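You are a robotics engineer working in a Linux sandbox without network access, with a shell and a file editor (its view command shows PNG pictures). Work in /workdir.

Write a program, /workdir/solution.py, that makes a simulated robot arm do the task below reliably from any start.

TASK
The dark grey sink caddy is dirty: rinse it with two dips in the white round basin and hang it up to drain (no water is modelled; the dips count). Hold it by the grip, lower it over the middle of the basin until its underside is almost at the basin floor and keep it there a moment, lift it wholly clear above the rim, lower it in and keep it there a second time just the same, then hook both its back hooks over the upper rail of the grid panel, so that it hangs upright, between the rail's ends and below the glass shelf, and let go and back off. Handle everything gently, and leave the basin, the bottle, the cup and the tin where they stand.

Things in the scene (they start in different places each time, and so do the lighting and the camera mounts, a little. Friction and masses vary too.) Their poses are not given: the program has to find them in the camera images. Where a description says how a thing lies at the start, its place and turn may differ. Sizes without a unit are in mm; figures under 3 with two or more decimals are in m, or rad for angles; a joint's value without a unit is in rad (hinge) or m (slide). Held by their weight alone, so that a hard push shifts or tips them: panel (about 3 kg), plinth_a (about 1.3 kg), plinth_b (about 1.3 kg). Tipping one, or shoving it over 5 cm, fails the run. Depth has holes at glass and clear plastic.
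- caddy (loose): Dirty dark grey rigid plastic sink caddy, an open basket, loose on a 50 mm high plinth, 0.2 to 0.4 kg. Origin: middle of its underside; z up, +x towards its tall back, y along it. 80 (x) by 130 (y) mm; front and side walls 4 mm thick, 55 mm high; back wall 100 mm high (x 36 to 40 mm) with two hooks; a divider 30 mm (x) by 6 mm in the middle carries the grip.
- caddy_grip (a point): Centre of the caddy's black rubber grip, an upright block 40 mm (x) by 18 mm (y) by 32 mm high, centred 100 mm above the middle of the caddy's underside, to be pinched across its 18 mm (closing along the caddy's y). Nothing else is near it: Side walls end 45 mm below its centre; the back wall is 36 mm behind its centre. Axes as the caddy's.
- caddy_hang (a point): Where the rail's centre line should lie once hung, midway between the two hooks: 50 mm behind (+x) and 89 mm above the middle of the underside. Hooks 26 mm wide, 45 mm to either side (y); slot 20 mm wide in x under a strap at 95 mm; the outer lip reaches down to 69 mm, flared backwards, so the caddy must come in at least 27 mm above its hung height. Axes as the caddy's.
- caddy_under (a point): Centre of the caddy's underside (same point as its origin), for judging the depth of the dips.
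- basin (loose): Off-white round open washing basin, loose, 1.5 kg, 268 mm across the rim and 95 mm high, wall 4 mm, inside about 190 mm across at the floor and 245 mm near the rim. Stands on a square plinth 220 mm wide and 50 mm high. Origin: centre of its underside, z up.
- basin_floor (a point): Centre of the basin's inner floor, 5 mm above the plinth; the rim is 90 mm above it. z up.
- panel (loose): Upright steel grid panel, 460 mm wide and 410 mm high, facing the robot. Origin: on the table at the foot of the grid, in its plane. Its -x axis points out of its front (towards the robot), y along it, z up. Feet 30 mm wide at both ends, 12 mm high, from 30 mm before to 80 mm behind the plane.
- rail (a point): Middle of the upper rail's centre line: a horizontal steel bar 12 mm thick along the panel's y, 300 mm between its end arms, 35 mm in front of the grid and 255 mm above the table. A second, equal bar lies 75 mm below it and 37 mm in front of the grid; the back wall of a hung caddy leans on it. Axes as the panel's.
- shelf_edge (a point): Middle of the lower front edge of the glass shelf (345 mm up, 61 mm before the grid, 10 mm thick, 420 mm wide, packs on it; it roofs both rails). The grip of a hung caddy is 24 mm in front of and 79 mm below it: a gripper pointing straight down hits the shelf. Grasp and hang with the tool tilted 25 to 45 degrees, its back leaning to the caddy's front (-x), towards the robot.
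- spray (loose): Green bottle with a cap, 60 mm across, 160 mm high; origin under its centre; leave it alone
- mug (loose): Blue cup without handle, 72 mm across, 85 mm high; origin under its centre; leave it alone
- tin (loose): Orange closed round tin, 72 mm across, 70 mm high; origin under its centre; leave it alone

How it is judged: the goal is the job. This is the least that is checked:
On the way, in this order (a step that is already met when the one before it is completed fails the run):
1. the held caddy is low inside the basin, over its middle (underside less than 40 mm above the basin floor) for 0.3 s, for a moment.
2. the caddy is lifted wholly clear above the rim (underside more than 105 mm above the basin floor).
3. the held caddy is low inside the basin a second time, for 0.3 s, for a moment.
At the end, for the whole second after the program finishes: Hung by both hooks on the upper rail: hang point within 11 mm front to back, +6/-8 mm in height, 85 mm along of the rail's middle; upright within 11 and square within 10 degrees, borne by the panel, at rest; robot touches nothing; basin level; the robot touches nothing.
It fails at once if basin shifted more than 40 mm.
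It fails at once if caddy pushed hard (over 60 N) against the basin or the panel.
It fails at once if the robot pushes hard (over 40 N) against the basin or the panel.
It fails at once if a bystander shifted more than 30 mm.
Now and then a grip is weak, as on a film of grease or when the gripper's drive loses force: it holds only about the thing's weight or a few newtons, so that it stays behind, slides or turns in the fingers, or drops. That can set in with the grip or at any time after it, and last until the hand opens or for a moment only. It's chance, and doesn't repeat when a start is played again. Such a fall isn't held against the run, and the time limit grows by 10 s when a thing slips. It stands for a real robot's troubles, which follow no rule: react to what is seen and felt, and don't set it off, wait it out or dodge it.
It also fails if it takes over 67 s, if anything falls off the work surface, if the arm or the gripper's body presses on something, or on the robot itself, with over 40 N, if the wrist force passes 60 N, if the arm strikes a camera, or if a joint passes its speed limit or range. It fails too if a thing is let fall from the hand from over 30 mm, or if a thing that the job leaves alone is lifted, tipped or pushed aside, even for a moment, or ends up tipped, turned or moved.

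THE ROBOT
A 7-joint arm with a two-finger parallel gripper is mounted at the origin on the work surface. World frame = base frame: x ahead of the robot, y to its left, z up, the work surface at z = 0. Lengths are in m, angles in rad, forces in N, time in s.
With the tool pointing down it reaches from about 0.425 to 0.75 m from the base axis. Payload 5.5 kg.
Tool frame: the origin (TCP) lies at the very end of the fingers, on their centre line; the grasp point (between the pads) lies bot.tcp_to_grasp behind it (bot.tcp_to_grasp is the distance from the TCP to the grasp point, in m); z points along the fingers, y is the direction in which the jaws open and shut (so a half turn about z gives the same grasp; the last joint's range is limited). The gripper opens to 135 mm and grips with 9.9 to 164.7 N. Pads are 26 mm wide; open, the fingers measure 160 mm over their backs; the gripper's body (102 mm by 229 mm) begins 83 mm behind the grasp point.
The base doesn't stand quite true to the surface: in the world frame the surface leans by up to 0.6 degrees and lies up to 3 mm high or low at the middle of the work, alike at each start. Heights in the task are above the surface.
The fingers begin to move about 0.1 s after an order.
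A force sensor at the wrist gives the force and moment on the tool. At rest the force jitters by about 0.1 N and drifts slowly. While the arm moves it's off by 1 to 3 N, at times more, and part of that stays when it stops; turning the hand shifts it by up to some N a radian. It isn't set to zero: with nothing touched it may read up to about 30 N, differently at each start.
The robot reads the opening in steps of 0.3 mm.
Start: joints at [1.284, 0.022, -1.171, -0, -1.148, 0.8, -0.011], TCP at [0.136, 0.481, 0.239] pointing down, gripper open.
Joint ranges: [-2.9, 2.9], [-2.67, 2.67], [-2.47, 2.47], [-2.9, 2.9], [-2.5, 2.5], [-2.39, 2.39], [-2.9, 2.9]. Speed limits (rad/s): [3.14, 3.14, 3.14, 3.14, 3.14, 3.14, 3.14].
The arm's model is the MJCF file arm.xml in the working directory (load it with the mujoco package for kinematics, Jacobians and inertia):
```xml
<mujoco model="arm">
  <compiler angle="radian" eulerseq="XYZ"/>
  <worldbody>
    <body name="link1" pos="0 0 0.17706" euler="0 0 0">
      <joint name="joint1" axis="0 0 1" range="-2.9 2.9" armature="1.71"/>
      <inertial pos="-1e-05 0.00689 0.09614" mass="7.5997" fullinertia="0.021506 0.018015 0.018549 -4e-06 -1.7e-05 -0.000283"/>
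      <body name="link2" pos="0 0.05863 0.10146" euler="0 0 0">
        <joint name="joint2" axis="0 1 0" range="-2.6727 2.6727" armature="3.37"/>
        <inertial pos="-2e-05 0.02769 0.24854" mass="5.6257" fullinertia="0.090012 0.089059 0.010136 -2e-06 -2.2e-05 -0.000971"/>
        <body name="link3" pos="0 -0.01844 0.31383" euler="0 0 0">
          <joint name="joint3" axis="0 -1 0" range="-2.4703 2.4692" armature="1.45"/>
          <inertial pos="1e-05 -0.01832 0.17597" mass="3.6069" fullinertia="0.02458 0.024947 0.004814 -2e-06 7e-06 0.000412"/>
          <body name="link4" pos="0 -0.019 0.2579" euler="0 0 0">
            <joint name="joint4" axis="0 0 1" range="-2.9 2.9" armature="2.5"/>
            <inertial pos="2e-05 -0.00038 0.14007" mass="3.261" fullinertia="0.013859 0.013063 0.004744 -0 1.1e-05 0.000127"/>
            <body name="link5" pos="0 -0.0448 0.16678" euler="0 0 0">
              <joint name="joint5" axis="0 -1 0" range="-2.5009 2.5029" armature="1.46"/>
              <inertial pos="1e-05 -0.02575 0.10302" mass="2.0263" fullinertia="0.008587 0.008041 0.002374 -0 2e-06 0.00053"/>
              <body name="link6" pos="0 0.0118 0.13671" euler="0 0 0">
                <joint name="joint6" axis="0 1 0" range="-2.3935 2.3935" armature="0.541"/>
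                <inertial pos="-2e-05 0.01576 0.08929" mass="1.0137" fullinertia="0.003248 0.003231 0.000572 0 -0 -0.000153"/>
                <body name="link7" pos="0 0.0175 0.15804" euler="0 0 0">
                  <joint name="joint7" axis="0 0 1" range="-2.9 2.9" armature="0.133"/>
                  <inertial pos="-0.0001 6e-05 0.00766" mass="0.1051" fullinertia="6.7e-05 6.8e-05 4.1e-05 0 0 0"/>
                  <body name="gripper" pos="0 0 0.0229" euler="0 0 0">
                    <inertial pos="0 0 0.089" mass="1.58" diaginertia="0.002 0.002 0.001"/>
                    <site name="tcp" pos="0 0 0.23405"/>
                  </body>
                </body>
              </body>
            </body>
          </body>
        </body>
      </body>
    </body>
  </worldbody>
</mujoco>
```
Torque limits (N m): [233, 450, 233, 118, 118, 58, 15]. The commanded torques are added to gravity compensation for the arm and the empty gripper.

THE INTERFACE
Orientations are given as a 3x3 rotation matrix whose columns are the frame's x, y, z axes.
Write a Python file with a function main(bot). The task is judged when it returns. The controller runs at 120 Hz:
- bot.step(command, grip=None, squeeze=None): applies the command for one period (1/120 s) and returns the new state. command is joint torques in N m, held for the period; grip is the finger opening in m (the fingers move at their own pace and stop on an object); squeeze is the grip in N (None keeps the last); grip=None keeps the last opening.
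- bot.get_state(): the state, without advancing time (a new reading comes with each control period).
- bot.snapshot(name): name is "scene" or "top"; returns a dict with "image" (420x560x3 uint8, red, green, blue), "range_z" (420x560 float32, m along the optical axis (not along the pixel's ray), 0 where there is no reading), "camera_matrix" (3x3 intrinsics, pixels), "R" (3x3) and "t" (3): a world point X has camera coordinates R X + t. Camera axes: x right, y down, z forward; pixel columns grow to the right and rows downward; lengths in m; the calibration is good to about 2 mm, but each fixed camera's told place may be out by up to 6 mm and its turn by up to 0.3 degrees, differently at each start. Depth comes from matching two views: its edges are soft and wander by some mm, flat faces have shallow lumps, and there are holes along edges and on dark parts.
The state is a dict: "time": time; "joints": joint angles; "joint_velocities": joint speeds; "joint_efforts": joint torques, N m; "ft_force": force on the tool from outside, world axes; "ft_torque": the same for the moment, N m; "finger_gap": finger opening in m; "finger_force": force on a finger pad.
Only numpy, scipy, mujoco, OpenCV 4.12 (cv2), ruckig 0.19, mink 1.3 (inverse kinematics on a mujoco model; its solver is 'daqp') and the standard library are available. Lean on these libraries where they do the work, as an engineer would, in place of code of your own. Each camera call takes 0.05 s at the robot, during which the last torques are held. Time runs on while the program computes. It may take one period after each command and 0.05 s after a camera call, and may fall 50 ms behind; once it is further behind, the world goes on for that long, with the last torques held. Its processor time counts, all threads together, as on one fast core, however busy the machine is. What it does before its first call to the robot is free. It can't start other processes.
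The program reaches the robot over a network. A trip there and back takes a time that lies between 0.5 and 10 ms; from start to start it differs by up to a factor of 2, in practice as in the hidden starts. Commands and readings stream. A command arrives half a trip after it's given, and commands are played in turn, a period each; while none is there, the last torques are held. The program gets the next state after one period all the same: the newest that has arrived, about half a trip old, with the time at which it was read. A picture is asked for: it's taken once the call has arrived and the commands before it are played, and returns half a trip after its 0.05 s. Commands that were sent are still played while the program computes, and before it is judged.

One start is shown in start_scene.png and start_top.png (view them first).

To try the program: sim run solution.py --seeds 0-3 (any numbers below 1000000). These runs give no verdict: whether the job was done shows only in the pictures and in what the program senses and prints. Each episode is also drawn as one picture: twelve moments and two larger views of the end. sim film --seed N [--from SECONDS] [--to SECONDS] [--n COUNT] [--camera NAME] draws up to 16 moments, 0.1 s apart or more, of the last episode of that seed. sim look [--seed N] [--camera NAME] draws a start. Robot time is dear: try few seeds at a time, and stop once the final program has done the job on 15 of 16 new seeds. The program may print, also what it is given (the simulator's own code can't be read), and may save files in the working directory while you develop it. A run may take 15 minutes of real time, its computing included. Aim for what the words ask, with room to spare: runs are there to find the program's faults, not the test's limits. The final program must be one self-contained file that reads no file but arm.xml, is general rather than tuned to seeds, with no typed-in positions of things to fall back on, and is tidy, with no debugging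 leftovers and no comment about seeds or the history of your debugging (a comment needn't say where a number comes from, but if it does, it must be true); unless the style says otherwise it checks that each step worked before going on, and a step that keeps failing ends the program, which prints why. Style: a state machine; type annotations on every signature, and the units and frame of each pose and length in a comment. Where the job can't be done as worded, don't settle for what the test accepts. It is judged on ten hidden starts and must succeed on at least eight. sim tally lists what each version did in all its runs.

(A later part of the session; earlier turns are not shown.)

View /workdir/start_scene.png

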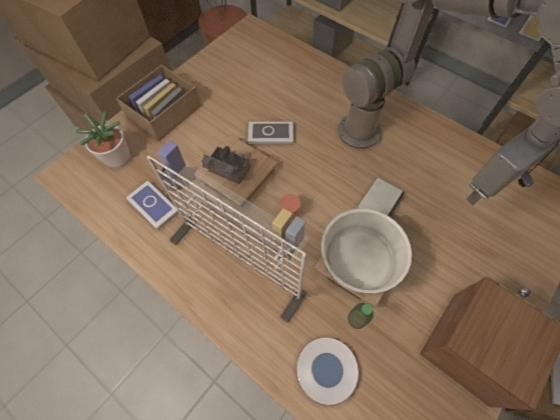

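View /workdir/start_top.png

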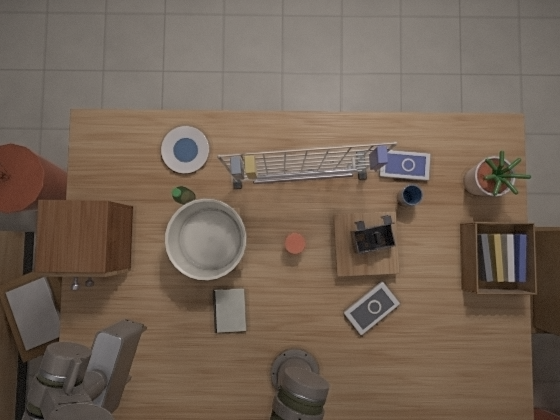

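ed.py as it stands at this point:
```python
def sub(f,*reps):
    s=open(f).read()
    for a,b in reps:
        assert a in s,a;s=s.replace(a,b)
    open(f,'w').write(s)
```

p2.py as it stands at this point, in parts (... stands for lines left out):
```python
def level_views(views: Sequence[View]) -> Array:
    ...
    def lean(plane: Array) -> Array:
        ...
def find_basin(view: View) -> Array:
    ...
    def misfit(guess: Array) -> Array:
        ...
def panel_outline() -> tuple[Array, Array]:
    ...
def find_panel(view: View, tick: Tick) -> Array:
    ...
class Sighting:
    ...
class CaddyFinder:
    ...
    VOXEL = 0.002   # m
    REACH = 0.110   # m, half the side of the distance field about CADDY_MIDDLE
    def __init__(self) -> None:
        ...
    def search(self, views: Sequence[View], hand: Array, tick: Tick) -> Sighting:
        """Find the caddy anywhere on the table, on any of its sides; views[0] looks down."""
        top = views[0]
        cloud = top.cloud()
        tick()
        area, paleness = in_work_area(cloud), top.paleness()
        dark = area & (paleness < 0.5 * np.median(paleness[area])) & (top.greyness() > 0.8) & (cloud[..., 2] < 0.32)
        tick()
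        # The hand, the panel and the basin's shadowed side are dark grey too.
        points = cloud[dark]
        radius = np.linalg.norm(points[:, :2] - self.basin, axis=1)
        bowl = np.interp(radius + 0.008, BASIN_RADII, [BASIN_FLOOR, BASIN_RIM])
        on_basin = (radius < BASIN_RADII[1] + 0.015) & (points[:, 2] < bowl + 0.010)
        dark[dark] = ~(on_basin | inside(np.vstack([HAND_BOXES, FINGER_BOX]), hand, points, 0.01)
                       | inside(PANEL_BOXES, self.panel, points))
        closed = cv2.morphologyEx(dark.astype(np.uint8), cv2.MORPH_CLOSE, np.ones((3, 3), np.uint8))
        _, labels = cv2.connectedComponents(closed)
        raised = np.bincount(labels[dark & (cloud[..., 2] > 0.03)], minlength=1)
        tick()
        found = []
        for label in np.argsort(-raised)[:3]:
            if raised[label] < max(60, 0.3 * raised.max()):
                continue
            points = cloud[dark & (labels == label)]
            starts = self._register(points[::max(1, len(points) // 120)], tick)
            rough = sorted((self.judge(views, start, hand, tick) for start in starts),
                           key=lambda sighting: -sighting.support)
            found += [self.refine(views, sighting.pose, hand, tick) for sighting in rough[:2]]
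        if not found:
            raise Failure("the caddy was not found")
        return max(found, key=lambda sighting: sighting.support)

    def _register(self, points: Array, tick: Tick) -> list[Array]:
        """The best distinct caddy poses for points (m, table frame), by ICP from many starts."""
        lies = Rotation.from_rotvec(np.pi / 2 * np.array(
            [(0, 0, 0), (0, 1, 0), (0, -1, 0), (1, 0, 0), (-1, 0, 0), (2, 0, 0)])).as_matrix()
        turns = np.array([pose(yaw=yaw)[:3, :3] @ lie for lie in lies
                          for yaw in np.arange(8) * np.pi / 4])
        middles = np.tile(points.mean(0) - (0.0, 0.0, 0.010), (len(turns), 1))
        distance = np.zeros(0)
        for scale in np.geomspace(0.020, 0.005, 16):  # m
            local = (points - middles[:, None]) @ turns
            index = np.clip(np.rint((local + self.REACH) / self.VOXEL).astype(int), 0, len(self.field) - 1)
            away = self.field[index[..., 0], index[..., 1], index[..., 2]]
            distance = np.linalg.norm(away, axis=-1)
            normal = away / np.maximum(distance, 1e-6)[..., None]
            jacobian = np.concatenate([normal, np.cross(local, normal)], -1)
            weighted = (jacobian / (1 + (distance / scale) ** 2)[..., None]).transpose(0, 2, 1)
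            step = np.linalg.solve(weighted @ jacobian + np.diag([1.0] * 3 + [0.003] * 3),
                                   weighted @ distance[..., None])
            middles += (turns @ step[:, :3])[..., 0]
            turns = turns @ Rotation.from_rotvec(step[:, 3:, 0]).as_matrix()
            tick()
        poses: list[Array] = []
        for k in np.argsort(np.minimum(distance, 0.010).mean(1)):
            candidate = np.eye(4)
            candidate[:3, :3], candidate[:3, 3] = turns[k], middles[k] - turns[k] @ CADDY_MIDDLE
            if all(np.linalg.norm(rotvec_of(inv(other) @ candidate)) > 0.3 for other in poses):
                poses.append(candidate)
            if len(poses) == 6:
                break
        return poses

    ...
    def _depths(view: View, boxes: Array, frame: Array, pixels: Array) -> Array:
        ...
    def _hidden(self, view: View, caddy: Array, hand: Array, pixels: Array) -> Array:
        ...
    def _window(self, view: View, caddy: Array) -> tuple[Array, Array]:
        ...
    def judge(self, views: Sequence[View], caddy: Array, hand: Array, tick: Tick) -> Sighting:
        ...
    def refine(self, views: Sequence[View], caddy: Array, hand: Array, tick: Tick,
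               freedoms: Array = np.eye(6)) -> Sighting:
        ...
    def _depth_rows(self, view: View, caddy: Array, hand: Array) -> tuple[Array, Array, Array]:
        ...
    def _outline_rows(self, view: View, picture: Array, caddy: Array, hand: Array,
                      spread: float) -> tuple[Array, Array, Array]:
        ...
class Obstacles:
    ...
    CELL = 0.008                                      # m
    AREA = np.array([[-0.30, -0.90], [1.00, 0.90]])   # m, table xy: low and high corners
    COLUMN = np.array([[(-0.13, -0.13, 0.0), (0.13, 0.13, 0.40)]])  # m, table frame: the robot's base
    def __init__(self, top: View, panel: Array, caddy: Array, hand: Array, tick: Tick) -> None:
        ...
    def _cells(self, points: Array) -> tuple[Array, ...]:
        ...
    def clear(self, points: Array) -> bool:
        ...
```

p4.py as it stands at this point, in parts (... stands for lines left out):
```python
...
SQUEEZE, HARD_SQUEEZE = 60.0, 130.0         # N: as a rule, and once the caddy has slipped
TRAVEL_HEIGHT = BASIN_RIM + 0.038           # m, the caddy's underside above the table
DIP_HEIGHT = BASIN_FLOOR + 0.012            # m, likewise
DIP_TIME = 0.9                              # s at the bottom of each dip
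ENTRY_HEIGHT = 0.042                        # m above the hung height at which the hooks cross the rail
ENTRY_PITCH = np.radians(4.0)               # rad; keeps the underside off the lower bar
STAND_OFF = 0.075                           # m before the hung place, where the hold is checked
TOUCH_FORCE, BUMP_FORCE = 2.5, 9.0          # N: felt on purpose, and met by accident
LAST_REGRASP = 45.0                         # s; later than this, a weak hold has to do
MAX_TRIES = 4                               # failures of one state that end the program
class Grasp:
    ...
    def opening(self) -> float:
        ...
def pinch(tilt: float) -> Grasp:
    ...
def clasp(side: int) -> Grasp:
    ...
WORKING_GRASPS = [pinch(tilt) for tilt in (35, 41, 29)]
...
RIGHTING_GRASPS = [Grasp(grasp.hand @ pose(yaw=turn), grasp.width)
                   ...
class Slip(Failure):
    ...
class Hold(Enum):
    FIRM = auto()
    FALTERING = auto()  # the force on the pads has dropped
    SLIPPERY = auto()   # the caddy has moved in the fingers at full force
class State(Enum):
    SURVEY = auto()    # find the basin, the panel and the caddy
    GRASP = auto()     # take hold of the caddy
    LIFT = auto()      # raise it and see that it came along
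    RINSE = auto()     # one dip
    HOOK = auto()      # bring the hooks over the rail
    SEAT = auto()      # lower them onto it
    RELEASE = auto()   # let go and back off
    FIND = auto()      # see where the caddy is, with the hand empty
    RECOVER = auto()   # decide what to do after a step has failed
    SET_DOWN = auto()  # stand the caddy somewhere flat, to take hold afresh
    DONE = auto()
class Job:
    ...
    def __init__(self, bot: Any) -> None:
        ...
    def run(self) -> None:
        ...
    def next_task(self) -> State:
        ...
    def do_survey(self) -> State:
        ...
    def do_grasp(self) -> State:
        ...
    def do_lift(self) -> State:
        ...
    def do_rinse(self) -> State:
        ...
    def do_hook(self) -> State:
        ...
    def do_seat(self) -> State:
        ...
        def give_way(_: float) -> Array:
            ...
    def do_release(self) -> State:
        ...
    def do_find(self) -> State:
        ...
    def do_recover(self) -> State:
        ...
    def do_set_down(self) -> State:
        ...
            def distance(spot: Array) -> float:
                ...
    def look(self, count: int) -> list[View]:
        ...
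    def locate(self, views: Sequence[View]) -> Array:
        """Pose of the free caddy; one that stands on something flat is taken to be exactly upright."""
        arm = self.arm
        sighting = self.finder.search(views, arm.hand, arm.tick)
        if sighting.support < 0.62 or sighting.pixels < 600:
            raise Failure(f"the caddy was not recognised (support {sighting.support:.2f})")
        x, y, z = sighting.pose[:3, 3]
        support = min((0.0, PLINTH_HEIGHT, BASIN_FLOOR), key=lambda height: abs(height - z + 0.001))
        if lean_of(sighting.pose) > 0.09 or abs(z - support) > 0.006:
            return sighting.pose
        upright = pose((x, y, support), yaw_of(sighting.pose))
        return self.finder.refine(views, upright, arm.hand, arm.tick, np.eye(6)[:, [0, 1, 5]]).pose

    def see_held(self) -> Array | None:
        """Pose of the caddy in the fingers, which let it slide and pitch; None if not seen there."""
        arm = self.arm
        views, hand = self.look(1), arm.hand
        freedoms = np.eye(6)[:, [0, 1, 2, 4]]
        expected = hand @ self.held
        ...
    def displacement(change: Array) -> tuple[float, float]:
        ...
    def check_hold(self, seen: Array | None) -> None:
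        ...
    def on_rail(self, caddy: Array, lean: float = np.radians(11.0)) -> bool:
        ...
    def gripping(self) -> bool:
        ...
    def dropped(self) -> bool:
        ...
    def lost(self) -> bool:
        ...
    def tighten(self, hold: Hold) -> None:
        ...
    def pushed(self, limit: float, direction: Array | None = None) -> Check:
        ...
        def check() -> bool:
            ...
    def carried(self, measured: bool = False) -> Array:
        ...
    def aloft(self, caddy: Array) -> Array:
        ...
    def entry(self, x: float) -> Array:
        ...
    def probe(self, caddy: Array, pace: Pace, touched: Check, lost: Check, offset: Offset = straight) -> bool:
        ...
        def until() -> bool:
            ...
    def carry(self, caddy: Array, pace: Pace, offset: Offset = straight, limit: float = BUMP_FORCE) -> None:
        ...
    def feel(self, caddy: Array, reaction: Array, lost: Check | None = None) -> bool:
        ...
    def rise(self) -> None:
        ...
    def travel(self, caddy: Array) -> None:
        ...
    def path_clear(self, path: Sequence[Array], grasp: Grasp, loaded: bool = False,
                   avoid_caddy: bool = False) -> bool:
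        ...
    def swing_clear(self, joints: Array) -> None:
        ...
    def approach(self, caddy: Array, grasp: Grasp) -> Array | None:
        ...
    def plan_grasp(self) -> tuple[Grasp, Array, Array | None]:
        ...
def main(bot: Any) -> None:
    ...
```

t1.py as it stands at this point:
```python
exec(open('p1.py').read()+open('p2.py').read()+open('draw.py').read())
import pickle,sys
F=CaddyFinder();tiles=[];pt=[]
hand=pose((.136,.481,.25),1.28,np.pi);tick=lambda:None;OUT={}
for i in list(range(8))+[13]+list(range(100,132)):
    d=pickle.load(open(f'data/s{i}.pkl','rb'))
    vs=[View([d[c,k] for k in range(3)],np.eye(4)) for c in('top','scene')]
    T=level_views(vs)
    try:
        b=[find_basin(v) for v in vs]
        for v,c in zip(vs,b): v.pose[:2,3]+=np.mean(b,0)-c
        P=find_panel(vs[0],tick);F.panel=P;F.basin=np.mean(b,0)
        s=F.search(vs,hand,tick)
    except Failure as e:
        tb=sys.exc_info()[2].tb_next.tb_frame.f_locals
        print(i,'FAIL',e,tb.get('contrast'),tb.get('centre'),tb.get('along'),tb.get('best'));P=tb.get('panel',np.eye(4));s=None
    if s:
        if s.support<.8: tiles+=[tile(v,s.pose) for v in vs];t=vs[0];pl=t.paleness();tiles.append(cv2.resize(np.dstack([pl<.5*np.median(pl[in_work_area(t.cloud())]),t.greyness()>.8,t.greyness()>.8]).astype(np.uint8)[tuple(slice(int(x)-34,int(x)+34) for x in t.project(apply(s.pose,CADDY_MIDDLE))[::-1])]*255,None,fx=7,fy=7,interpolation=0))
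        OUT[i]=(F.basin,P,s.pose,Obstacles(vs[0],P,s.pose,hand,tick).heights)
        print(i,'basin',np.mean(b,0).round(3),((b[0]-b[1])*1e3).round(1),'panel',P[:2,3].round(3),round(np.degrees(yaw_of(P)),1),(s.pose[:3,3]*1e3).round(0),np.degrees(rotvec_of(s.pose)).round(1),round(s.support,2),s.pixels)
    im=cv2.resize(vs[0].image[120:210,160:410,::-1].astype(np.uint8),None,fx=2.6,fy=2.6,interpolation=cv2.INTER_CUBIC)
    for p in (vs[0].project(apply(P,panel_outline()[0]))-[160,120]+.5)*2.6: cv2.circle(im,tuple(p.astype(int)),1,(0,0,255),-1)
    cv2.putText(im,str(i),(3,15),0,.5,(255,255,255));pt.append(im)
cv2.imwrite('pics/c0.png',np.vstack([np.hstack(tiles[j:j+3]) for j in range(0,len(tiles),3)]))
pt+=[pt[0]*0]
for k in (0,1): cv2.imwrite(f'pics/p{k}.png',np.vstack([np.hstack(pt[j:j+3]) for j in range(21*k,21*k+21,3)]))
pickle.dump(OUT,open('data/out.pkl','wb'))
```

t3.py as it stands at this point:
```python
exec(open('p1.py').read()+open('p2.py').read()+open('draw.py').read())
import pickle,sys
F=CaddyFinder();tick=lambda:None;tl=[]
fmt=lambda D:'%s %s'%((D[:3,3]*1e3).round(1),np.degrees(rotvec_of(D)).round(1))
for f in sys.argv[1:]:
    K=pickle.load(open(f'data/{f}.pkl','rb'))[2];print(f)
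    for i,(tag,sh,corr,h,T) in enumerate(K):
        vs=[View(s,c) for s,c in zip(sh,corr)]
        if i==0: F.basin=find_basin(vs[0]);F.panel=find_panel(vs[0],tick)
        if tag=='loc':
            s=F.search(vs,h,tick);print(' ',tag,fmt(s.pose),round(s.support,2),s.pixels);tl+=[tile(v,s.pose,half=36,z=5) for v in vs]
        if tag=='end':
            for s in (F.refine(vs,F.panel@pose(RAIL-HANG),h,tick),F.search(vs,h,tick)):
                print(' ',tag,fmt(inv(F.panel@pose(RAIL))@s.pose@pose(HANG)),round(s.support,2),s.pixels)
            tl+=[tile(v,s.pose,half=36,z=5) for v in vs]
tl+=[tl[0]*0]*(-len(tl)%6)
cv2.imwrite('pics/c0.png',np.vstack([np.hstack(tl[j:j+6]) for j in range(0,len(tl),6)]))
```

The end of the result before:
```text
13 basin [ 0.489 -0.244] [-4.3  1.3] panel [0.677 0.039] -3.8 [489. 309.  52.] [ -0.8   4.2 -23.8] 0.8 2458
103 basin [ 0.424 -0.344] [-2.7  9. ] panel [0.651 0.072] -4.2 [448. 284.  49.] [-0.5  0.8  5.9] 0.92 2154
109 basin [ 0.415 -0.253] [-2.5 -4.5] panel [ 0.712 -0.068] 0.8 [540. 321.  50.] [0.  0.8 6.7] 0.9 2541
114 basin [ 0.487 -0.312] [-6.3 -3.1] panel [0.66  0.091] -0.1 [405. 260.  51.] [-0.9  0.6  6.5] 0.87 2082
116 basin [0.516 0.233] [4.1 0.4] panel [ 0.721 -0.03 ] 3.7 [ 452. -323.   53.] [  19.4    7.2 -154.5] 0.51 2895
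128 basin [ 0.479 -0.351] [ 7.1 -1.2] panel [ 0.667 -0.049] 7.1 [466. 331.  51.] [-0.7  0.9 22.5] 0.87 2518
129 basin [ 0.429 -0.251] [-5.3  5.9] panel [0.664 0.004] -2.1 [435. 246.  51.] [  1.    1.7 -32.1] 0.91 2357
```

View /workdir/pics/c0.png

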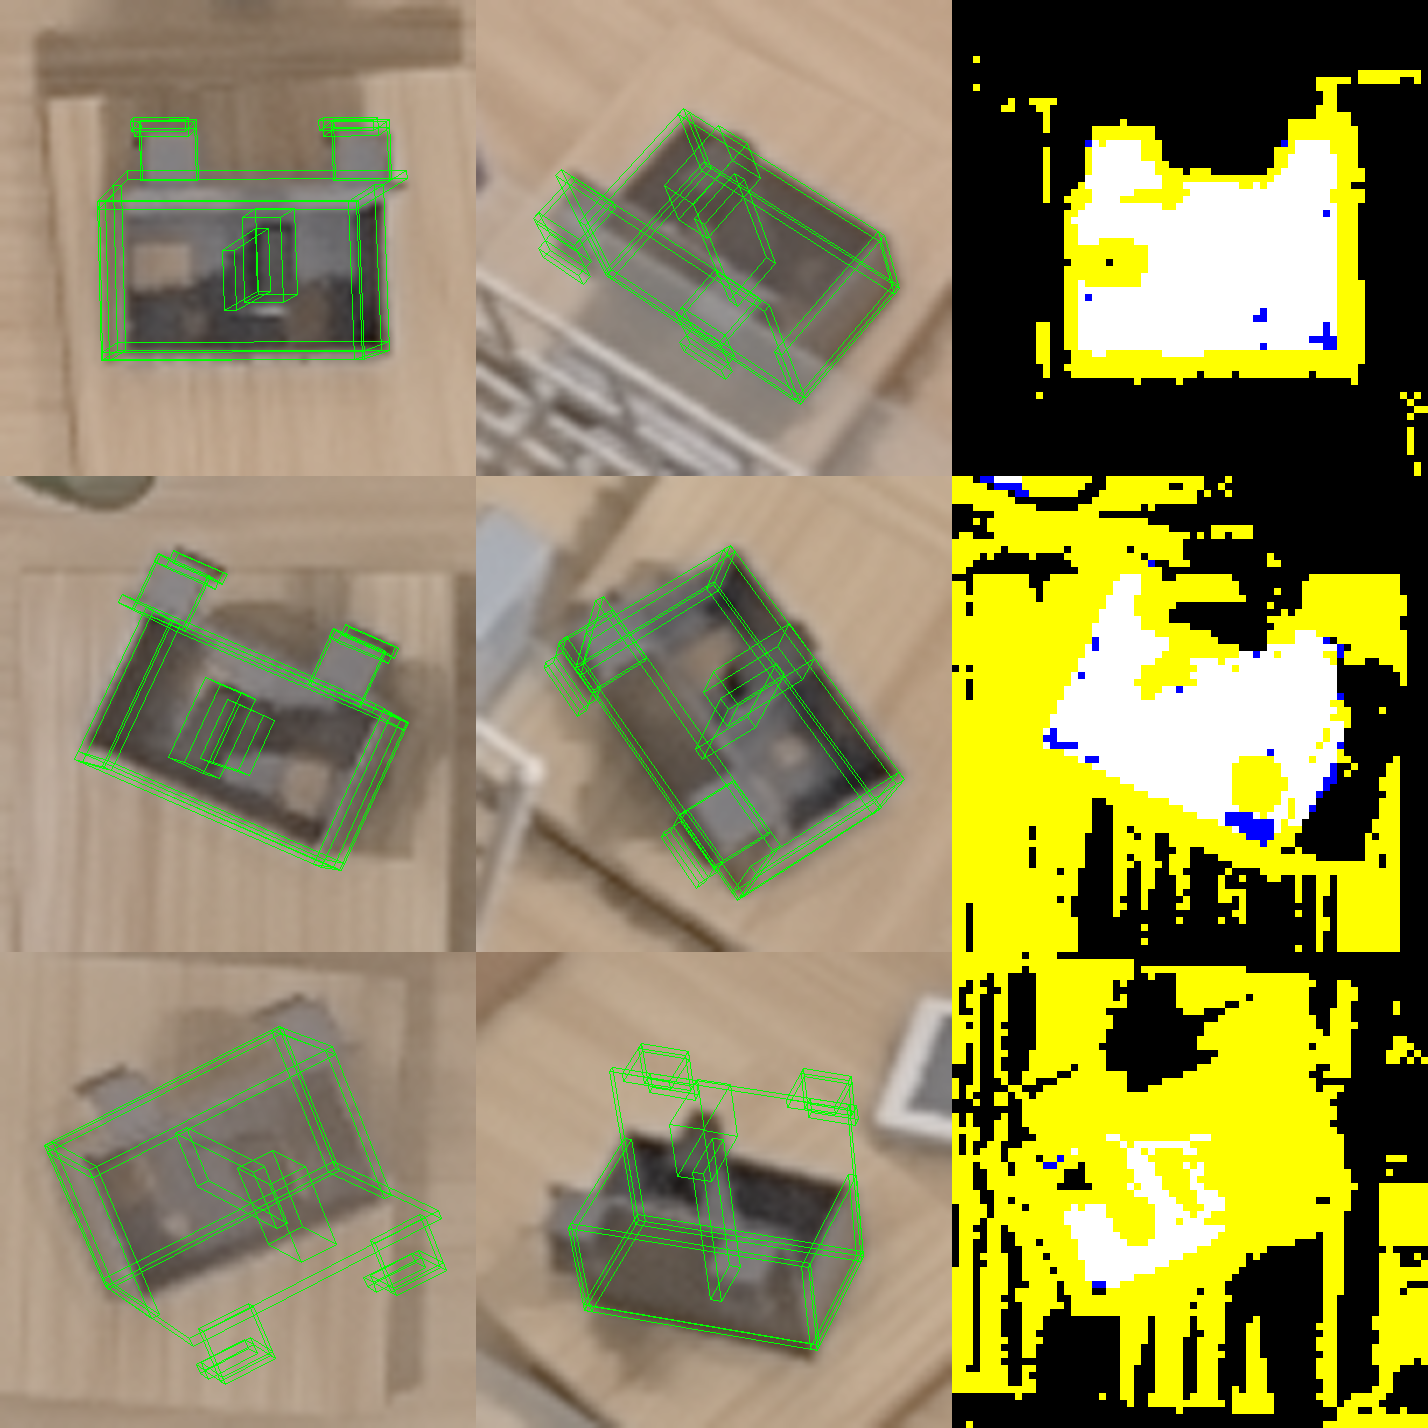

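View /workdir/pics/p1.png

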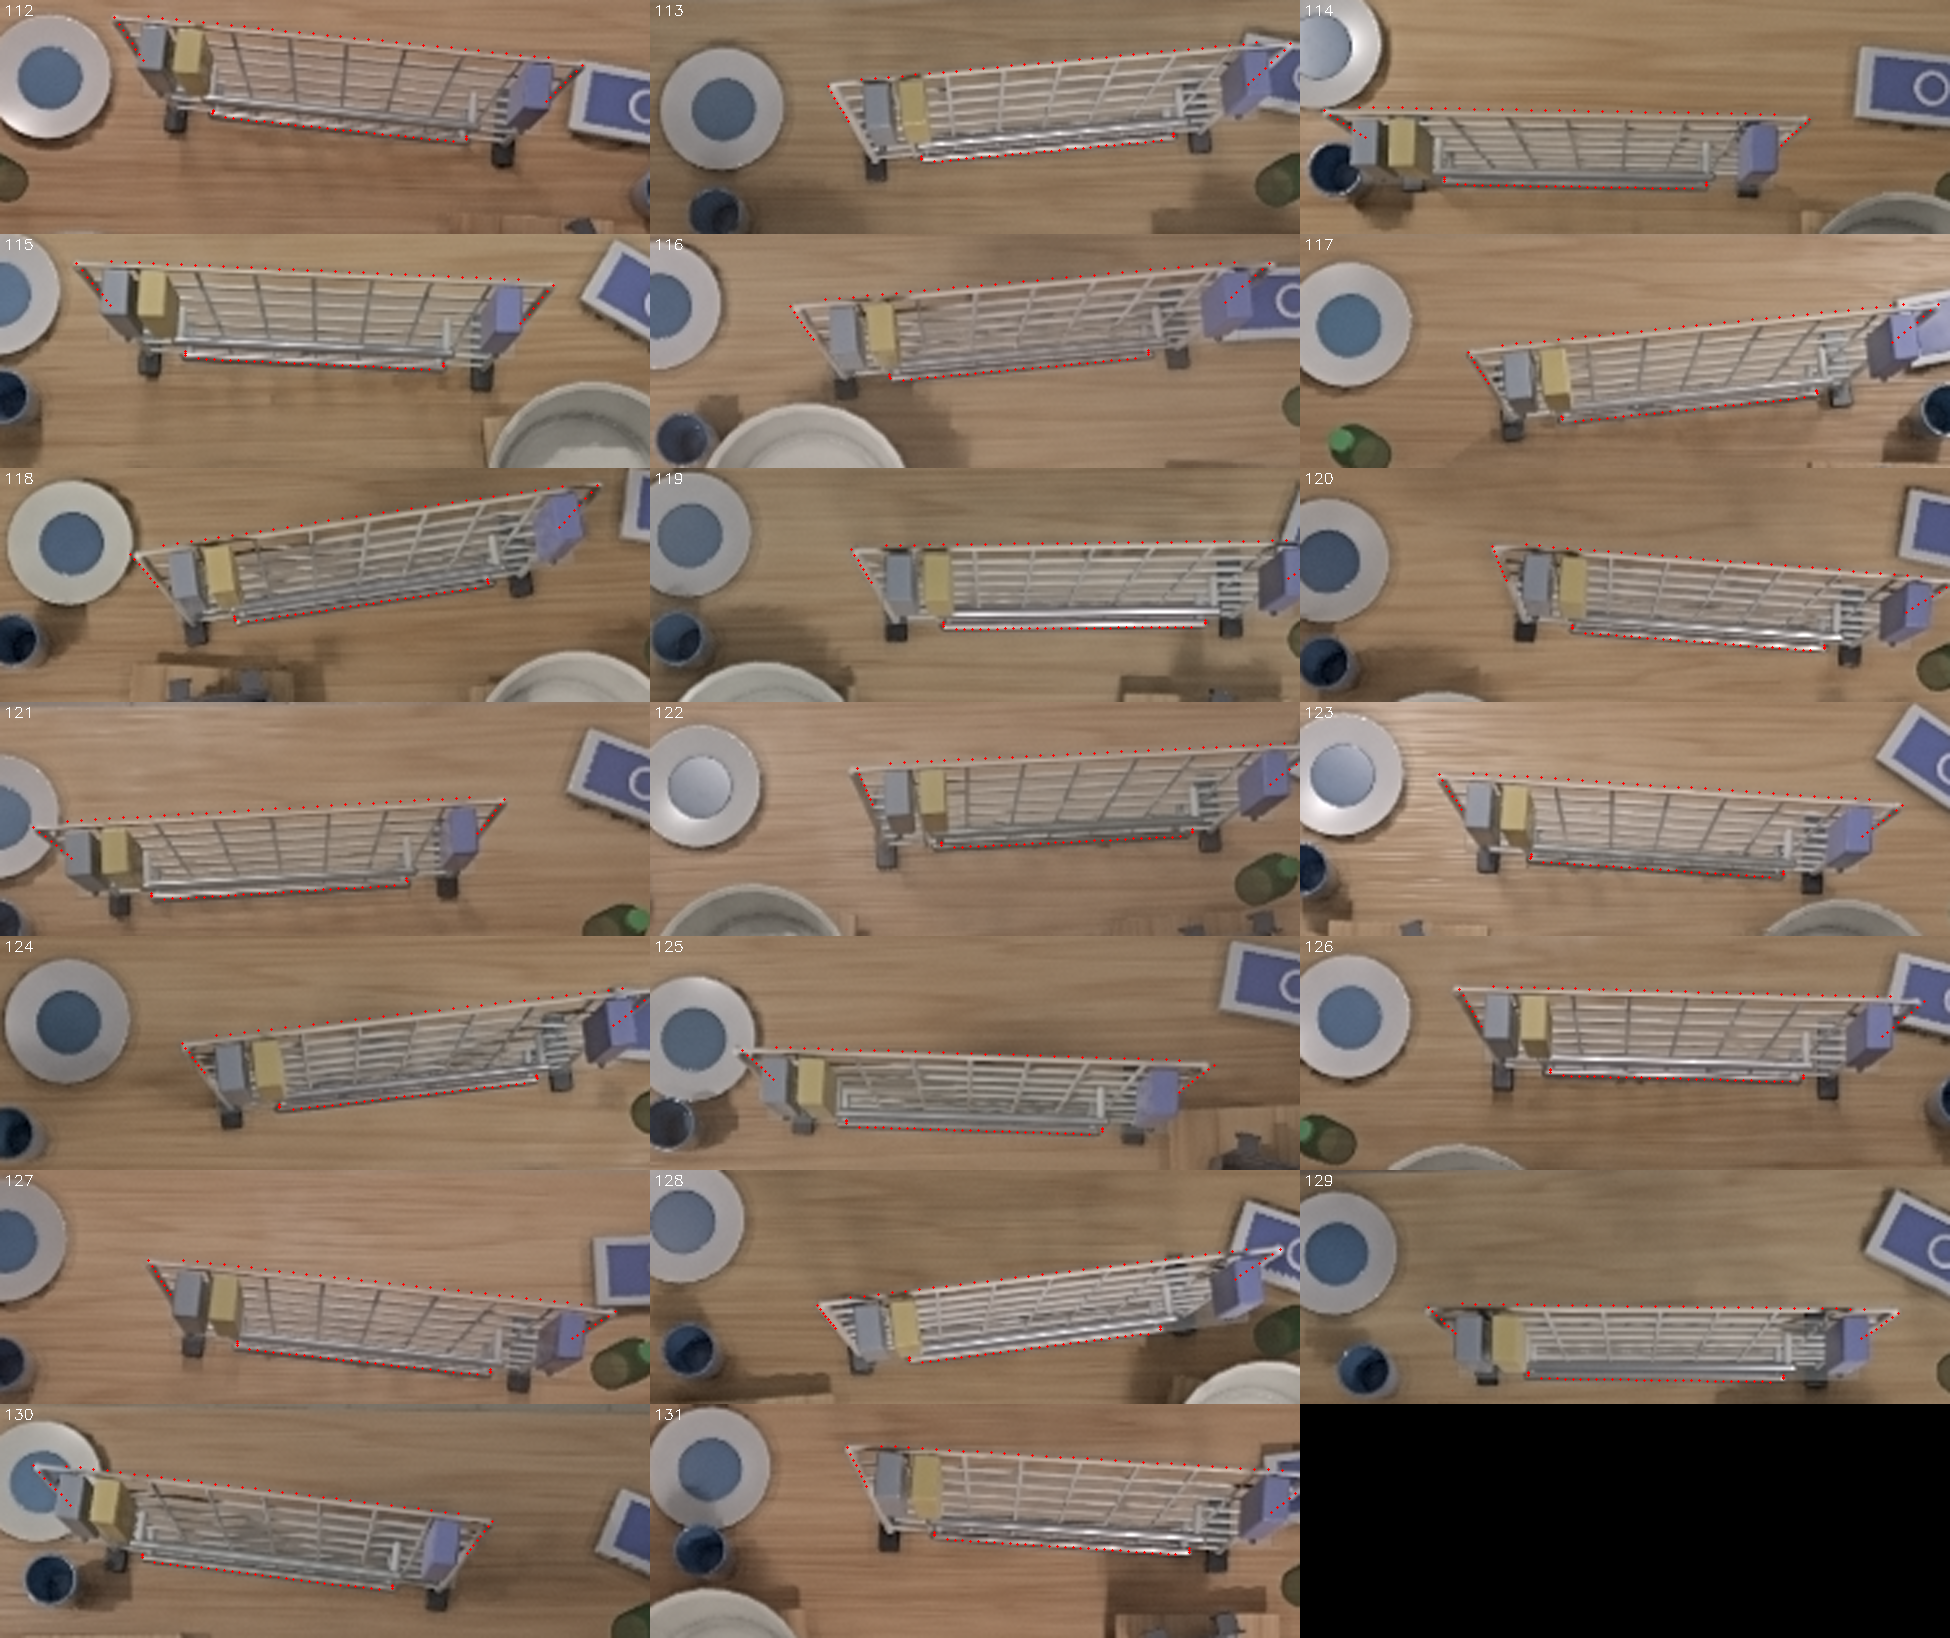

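```bash
cd /workdir; python - <<'E'
from ed import sub
s=open('p2.py').read()
a=s.index("        area, paleness =");b=s.index("        found = []")
s=s[:a]+'''        area, paleness, height = in_work_area(cloud), top.paleness(), cloud[..., 2]
        # Glare can make the caddy pale, so grey things above the plinths count as well.
        likely = (paleness < 0.5 * np.median(paleness[area])) | (height > PLINTH_HEIGHT + 0.012)
        likely &= area & (top.greyness() > 0.8) & (height < 0.32)
        tick()
        points = cloud[likely]
        radius = np.linalg.norm(points[:, :2] - self.basin, axis=1)
        bowl = np.interp(radius + 0.008, BASIN_RADII, [BASIN_FLOOR, BASIN_RIM])
        on_basin = (radius < BASIN_RADII[1] + 0.020) & (points[:, 2] < bowl + 0.010)
        likely[likely] = ~(on_basin | inside(np.vstack([HAND_BOXES, FINGER_BOX]), hand, points, 0.01)
                           | inside(PANEL_BOXES, self.panel, points, 0.004)
                           | (apply(inv(self.panel), points)[:, 0] > 0.0))
        closed = cv2.morphologyEx(likely.astype(np.uint8), cv2.MORPH_CLOSE, np.ones((5, 5), np.uint8))
        _, labels = cv2.connectedComponents(closed)
        raised = np.bincount(labels[likely & (height > 0.03)], minlength=1)
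        tick()
'''+s[b:]
s=s.replace("cloud[dark & (labels","cloud[likely & (labels").replace("len(poses) == 6","len(poses) == 10")
open('p2.py','w').write(s)
sub('p4.py',('''        if sighting.support < 0.62 or sighting.pixels < 600:
            raise Failure(f"the caddy was not recognised (support {sighting.support:.2f})")
        x, y, z = sighting.pose[:3, 3]
        support = min((0.0, PLINTH_HEIGHT, BASIN_FLOOR), key=lambda height: abs(height - z + 0.001))
        if lean_of(sighting.pose) > 0.09 or abs(z - support) > 0.006:
            return sighting.pose
        upright = pose((x, y, support), yaw_of(sighting.pose))
        return self.finder.refine(views, upright, arm.hand, arm.tick, np.eye(6)[:, [0, 1, 5]]).pose
''','''        x, y, z = sighting.pose[:3, 3]
        ground = 0.0 if z < PLINTH_HEIGHT / 2 else PLINTH_HEIGHT
        if np.linalg.norm(self.basin - (x, y)) < BASIN_RADII[0]:
            ground = BASIN_FLOOR
        if lean_of(sighting.pose) < 0.2 and abs(z - ground) < 0.008:
            upright = self.finder.refine(views, pose((x, y, ground), yaw_of(sighting.pose)), arm.hand,
                                         arm.tick, np.eye(6)[:, [0, 1, 5]])
            if upright.support > sighting.support - 0.06:
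                sighting = upright
        if sighting.support < 0.62 or sighting.pixels < 500:
            raise Failure(f"the caddy was not recognised (support {sighting.support:.2f})")
        return sighting.pose
'''))
E
python t1.py | awk '{print $1,$(NF-1),$NF}' | tr '\n' ';'; echo; python t3.py r3 r4886956531
cat > t5.py <<'E'
exec(open('p1.py').read()+open('p2.py').read()+open('p3.py').read()+open('p4.py').read()+open('fake.py').read()+open('draw.py').read())
import pickle,sys,copy
rng=np.random.default_rng(int(sys.argv[1]));J=Job(Fake(1,8));J.arm.tick=lambda:None
def box(lo,hi,T=np.eye(4),x=''):
    c=apply(T,(np.array(lo)+hi)/2);q=Rotation.from_matrix(T[:3,:3]).as_quat()[[3,0,1,2]]
    return '<geom type="box" pos="%s" size="%s" quat="%s" %s/>'%(*(' '.join(map(str,v)) for v in(c,(np.array(hi)-lo)/2,q)),x)
def drop(J,tin,T,v):
    g='<geom type="plane" size="2 2 1"/>'+box((-.11,-.11,0),(.11,.11,.055),pose((*J.basin,0)))+box((-.11,-.11,0),(.11,.11,.05),pose((*J.stand[:2,3],0)))
    g+='<geom type="cylinder" size=".036 .035" pos="%f %f .035"/>'%tuple(tin)
    for k in range(20): g+=box((0,-.021,0),(.006,.021,.095),pose((*J.basin,.055),k*np.pi/10)@pose((.095,0,0),0,.33))
    g+=''.join(box(*b,J.panel) for b in PANEL_BOXES[:1])
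    m=mujoco.MjModel.from_xml_string('<mujoco><option timestep=".001"/><default><geom friction=".5" solref=".006 1" density="1400"/></default><worldbody>%s<body><freejoint/>%s</body></worldbody></mujoco>'%(g,''.join(box(*b) for b in CADDY_BOXES)))
    d=mujoco.MjData(m);d.qpos[:3]=T[:3,3];d.qpos[3:]=Rotation.from_matrix(T[:3,:3]).as_quat()[[3,0,1,2]];d.qvel[:3]=v;d.qvel[4]=rng.normal()*.7
    mujoco.mj_step(m,d,2000);R=np.eye(4);R[:3,:3]=d.xmat[1].reshape(3,3);R[:3,3]=d.xpos[1];return R
def synth(v,old,T):
    v=copy.deepcopy(v);F=J.finder
    px,mod=F._window(v,old);m=cv2.dilate(np.isfinite(mod).astype(np.uint8),np.ones((7,7)))>0;p=px[m]
    v.depth[p[:,1],p[:,0]]=(.05-v.pose[2,3])/v.rays(p)[:,2];v.image[p[:,1],p[:,0]]=(150,115,85)
    px,mod=F._window(v,T);sl=np.s_[px[0,0,1]:px[-1,-1,1]+1,px[0,0,0]:px[-1,-1,0]+1]
    bg=v.depth[sl];hole=np.isnan(bg);m=np.isfinite(mod)&~(bg<mod)
    z=np.where(m,mod,np.where(hole,np.nanmedian(bg),bg));z=cv2.GaussianBlur(z,(0,0),1.1)+rng.normal(size=z.shape)*.002
    v.depth[sl]=np.where(hole,np.nan,z);a=cv2.GaussianBlur(m.astype(np.float32),(0,0),.6)[...,None];v.image[sl]=v.image[sl]*(1-a)+a*60;return v
C=Counter();tl=[]
for i in list(range(100,132)):
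    d=pickle.load(open(f'data/s{i}.pkl','rb'));J.look=lambda n:vs
    vs=[View([d[c,k] for k in range(3)],np.eye(4)) for c in('top','scene')]
    J.do_survey()
    g,q,r=J.plan_grasp();assert g is WORKING_GRASPS[0] and r is None
    J.arm.swing=lambda q:route.append(q);route=[];J.grasp=g;J.swing_clear(q);assert len(route)==1,i
    W=vs[0].cloud();m=(abs(W[...,2]-.07)<.006)&(vs[0].greyness()<.7)&(vs[0].image[...,0]>vs[0].image[...,2])&in_work_area(W)&(np.linalg.norm(W[...,:2]-J.stand[:2,3],axis=-1)>.13);tin=np.median(W[m],0)[:2]
    for k in range(3):
        a,b=((J.stand[:2,3],J.basin),(J.basin,J.entry(-.075)[:2,3]),(J.basin,J.basin+1e-6))[k if k<2 else rng.integers(3)];s=rng.random()
        T=drop(J,tin,pose((*(a+s*(b-a)),.16),0,.1),np.r_[(b-a)/np.linalg.norm(b-a)*.3*(np.linalg.norm(b-a)>.01),-.3])
        sv=[synth(v,J.stand,T) for v in vs];up=T[2,:3];lie=('+' if up[abs(up).argmax()]>0 else '-')+'xyz'[abs(up).argmax()]+('' if abs(up).max()>.98 else '~')
        try:
            E=J.locate(sv);e=J.displacement(inv(T)@E);ok='seen' if e[0]<.008 and e[1]<.15 else 'WRONG'
        except Failure as f: ok='unseen'
        J.caddy=T;t=time.process_time()
        try: g,q,r=J.plan_grasp();pl='direct' if r is None else 'right'
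        except Failure: pl='none'
        C[lie,pl]+=1;C[ok]+=1
        if ok!='seen' or pl=='none': print(i,k,lie,ok,pl,T[:3,3].round(3),'up',up.round(2),'zax',T[:3,2].round(2),'basin',np.linalg.norm(T[:2,3]-J.basin).round(3),round(time.process_time()-t,2));tl.append(tile(sv[0],T,half=50,z=3))
print(sorted(C.items(),key=str))
tl+=[tl[0]*0]*(-len(tl)%6)
cv2.imwrite('pics/c0.png',np.vstack([np.hstack(tl[j:j+6]) for j in range(0,len(tl),6)]))
E
export OMP_NUM_THREADS=1 OPENBLAS_NUM_THREADS=1; python t5.py 0
```

View /workdir/pics/c0.png

```text
0 0.87 1812;1 0.88 2390;2 0.87 2169;3 0.88 2419;4 0.78 1490;5 0.88 2341;6 0.89 1940;7 0.89 2494;13 0.8 2458;100 0.92 2120;101 0.88 2382;102 0.87 1781;103 0.92 2153;104 0.86 1895;105 0.93 2233;106 0.87 2513;107 0.9 1426;108 0.89 1550;109 0.9 2541;110 0.88 2564;111 0.87 2128;112 0.89 1876;113 0.88 2081;114 0.86 2092;115 0.88 2317;116 0.89 2240;117 0.9 1689;118 0.83 1959;119 0.87 1533;120 0.89 1810;121 0.89 2203;122 0.89 1779;123 0.92 2569;124 0.86 2705;125 0.91 1342;126 0.9 2190;127 0.9 2205;128 0.87 2520;129 0.91 2354;130 0.88 2476;131 0.87 1588;
r3
  loc [456.1 321.6  51. ] [-0.   1.1 -3.5] 0.89 2383
  loc [459.3 317.8  51.1] [-0.1  1.4 -3.3] 0.89 2385
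  loc [ 434.9 -256.9   56. ] [ 1.6  1.5 -6.9] 0.88 2206
  loc [ 435.4 -257.5   55.5] [ 1.1  1.  -7.1] 0.88 2235
r4886956531
  loc [385.3 316.8  52. ] [ 1.1  2.  -0.6] 0.89 2401
  loc [ 517.2 -273.2   56.9] [0.7 0.6 4.5] 0.9 1174
  end [-4.7  1.1 -2.8] [-0.8 -0.7 -0.1] 0.87 973
  end [-4.7  1.1 -2.8] [-0.8 -0.7 -0.2] 0.87 973
101 0 +x seen none [ 0.349 -0.03   0.04 ] up [ 1. -0. -0.] zax [ 0.02 -1.   -0.  ] basin 0.29 0.03
101 1 -x~ seen none [0.585 0.029 0.037] up [-0.92 -0.    0.39] zax [0.91 0.14 0.39] basin 0.288 0.04
101 2 +x seen none [0.396 0.063 0.04 ] up [ 1.  0. -0.] zax [-0.98  0.19 -0.  ] basin 0.346 0.03
102 0 -y seen none [0.466 0.213 0.12 ] up [-0. -1. -0.] zax [ 0.22  0.97 -0.  ] basin 0.059 0.02
102 1 -y seen none [0.47  0.187 0.12 ] up [-0. -1. -0.] zax [-0.14  0.99 -0.  ] basin 0.085 0.02
104 2 -x~ seen none [0.563 0.014 0.037] up [-0.92 -0.    0.39] zax [0.77 0.5  0.39] basin 0.26 0.04
105 1 +y seen none [0.53  0.076 0.065] up [-0.  1. -0.] zax [ 0.08 -1.   -0.  ] basin 0.16 0.03
106 0 +z seen none [ 0.542 -0.105 -0.   ] up [-0.  0.  1.] zax [-0. -0.  1.] basin 0.24 0.09
106 1 -y seen none [ 0.522 -0.157  0.065] up [-0. -1. -0.] zax [ 0.45  0.89 -0.  ] basin 0.185 0.02
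107 0 -y seen none [ 0.509 -0.121  0.065] up [-0. -1. -0.] zax [ 0.43  0.9  -0.  ] basin 0.404 0.02
107 1 -y seen none [0.514 0.226 0.12 ] up [-0. -1. -0.] zax [ 0.27  0.96 -0.  ] basin 0.058 0.02
108 0 -x~ seen none [0.547 0.044 0.037] up [-0.92  0.    0.39] zax [0.77 0.51 0.39] basin 0.277 0.04
109 0 +y seen none [0.522 0.143 0.065] up [-0.  1. -0.] zax [ 0.55 -0.84 -0.  ] basin 0.41 0.02
109 1 -y seen none [ 0.548 -0.104  0.065] up [-0. -1. -0.] zax [-0.13  0.99 -0.  ] basin 0.2 0.06
110 1 -x~ seen none [0.547 0.016 0.037] up [-0.92 -0.    0.39] zax [0.9  0.18 0.39] basin 0.364 0.04
111 1 -y seen none [0.474 0.181 0.12 ] up [-0. -1. -0.] zax [-0.43  0.9  -0.  ] basin 0.061 0.03
111 2 +x seen none [0.404 0.022 0.04 ] up [ 1. -0. -0.] zax [-0.98  0.22 -0.  ] basin 0.203 0.02
112 1 +y seen none [0.523 0.179 0.065] up [-0.  1. -0.] zax [ 0.46 -0.89 -0.  ] basin 0.175 0.02
112 2 -z~ seen none [ 0.537 -0.07   0.093] up [ 0.4  -0.61 -0.68] zax [ 0.24  0.69 -0.68] basin 0.413 0.02
113 2 -x~ seen none [0.54  0.155 0.037] up [-0.92  0.    0.39] zax [ 0.37 -0.85  0.39] basin 0.166 0.04
114 1 -z~ seen none [ 0.485 -0.088  0.093] up [ 0.41 -0.6  -0.69] zax [ 0.12  0.72 -0.69] basin 0.224 0.02
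114 2 -y seen none [ 0.524 -0.045  0.065] up [-0. -1. -0.] zax [ 0.32  0.95 -0.  ] basin 0.269 0.02
115 1 -z~ seen none [ 0.53  -0.075  0.093] up [ 0.41 -0.6  -0.69] zax [ 0.41  0.6  -0.69] basin 0.233 0.02
116 2 -x~ seen none [ 0.547 -0.001  0.037] up [-0.92  0.    0.39] zax [0.91 0.17 0.39] basin 0.236 0.04
118 0 +y seen none [ 0.551 -0.01   0.065] up [-0.  1. -0.] zax [ 0.28 -0.96 -0.  ] basin 0.267 0.02
118 1 -x~ seen none [ 0.576 -0.033  0.037] up [-0.92  0.    0.39] zax [0.92 0.   0.39] basin 0.253 0.04
118 2 -z~ seen none [ 0.533 -0.02   0.093] up [ 0.41 -0.6  -0.69] zax [ 0.49  0.54 -0.69] basin 0.252 0.02
120 1 -x~ seen none [0.583 0.12  0.037] up [-0.92 -0.    0.39] zax [ 0.57 -0.73  0.39] basin 0.171 0.03
120 2 -y seen none [0.471 0.201 0.12 ] up [-0. -1. -0.] zax [ 0.16  0.99 -0.  ] basin 0.045 0.02
121 0 +x~ WRONG none [0.357 0.105 0.055] up [ 0.95  0.   -0.31] zax [-0.7   0.64 -0.31] basin 0.239 0.03
121 1 +y seen none [0.478 0.141 0.065] up [-0.  1. -0.] zax [ 0.8 -0.6 -0. ] basin 0.184 0.02
122 2 -y seen none [ 0.518 -0.064  0.065] up [-0. -1. -0.] zax [ 0.38  0.92 -0.  ] basin 0.382 0.03
123 1 -x~ seen none [0.571 0.008 0.037] up [-0.92  0.    0.39] zax [0.92 0.04 0.39] basin 0.271 0.04
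Traceback (most recent call last):
  File "/workdir/t5.py", line 29, in <module>
    J.arm.swing=lambda q:route.append(q);route=[];J.grasp=g;J.swing_clear(q);assert len(route)==1,i
                                                                                    ^^^^^^^^^^^^^
AssertionError: 125
```

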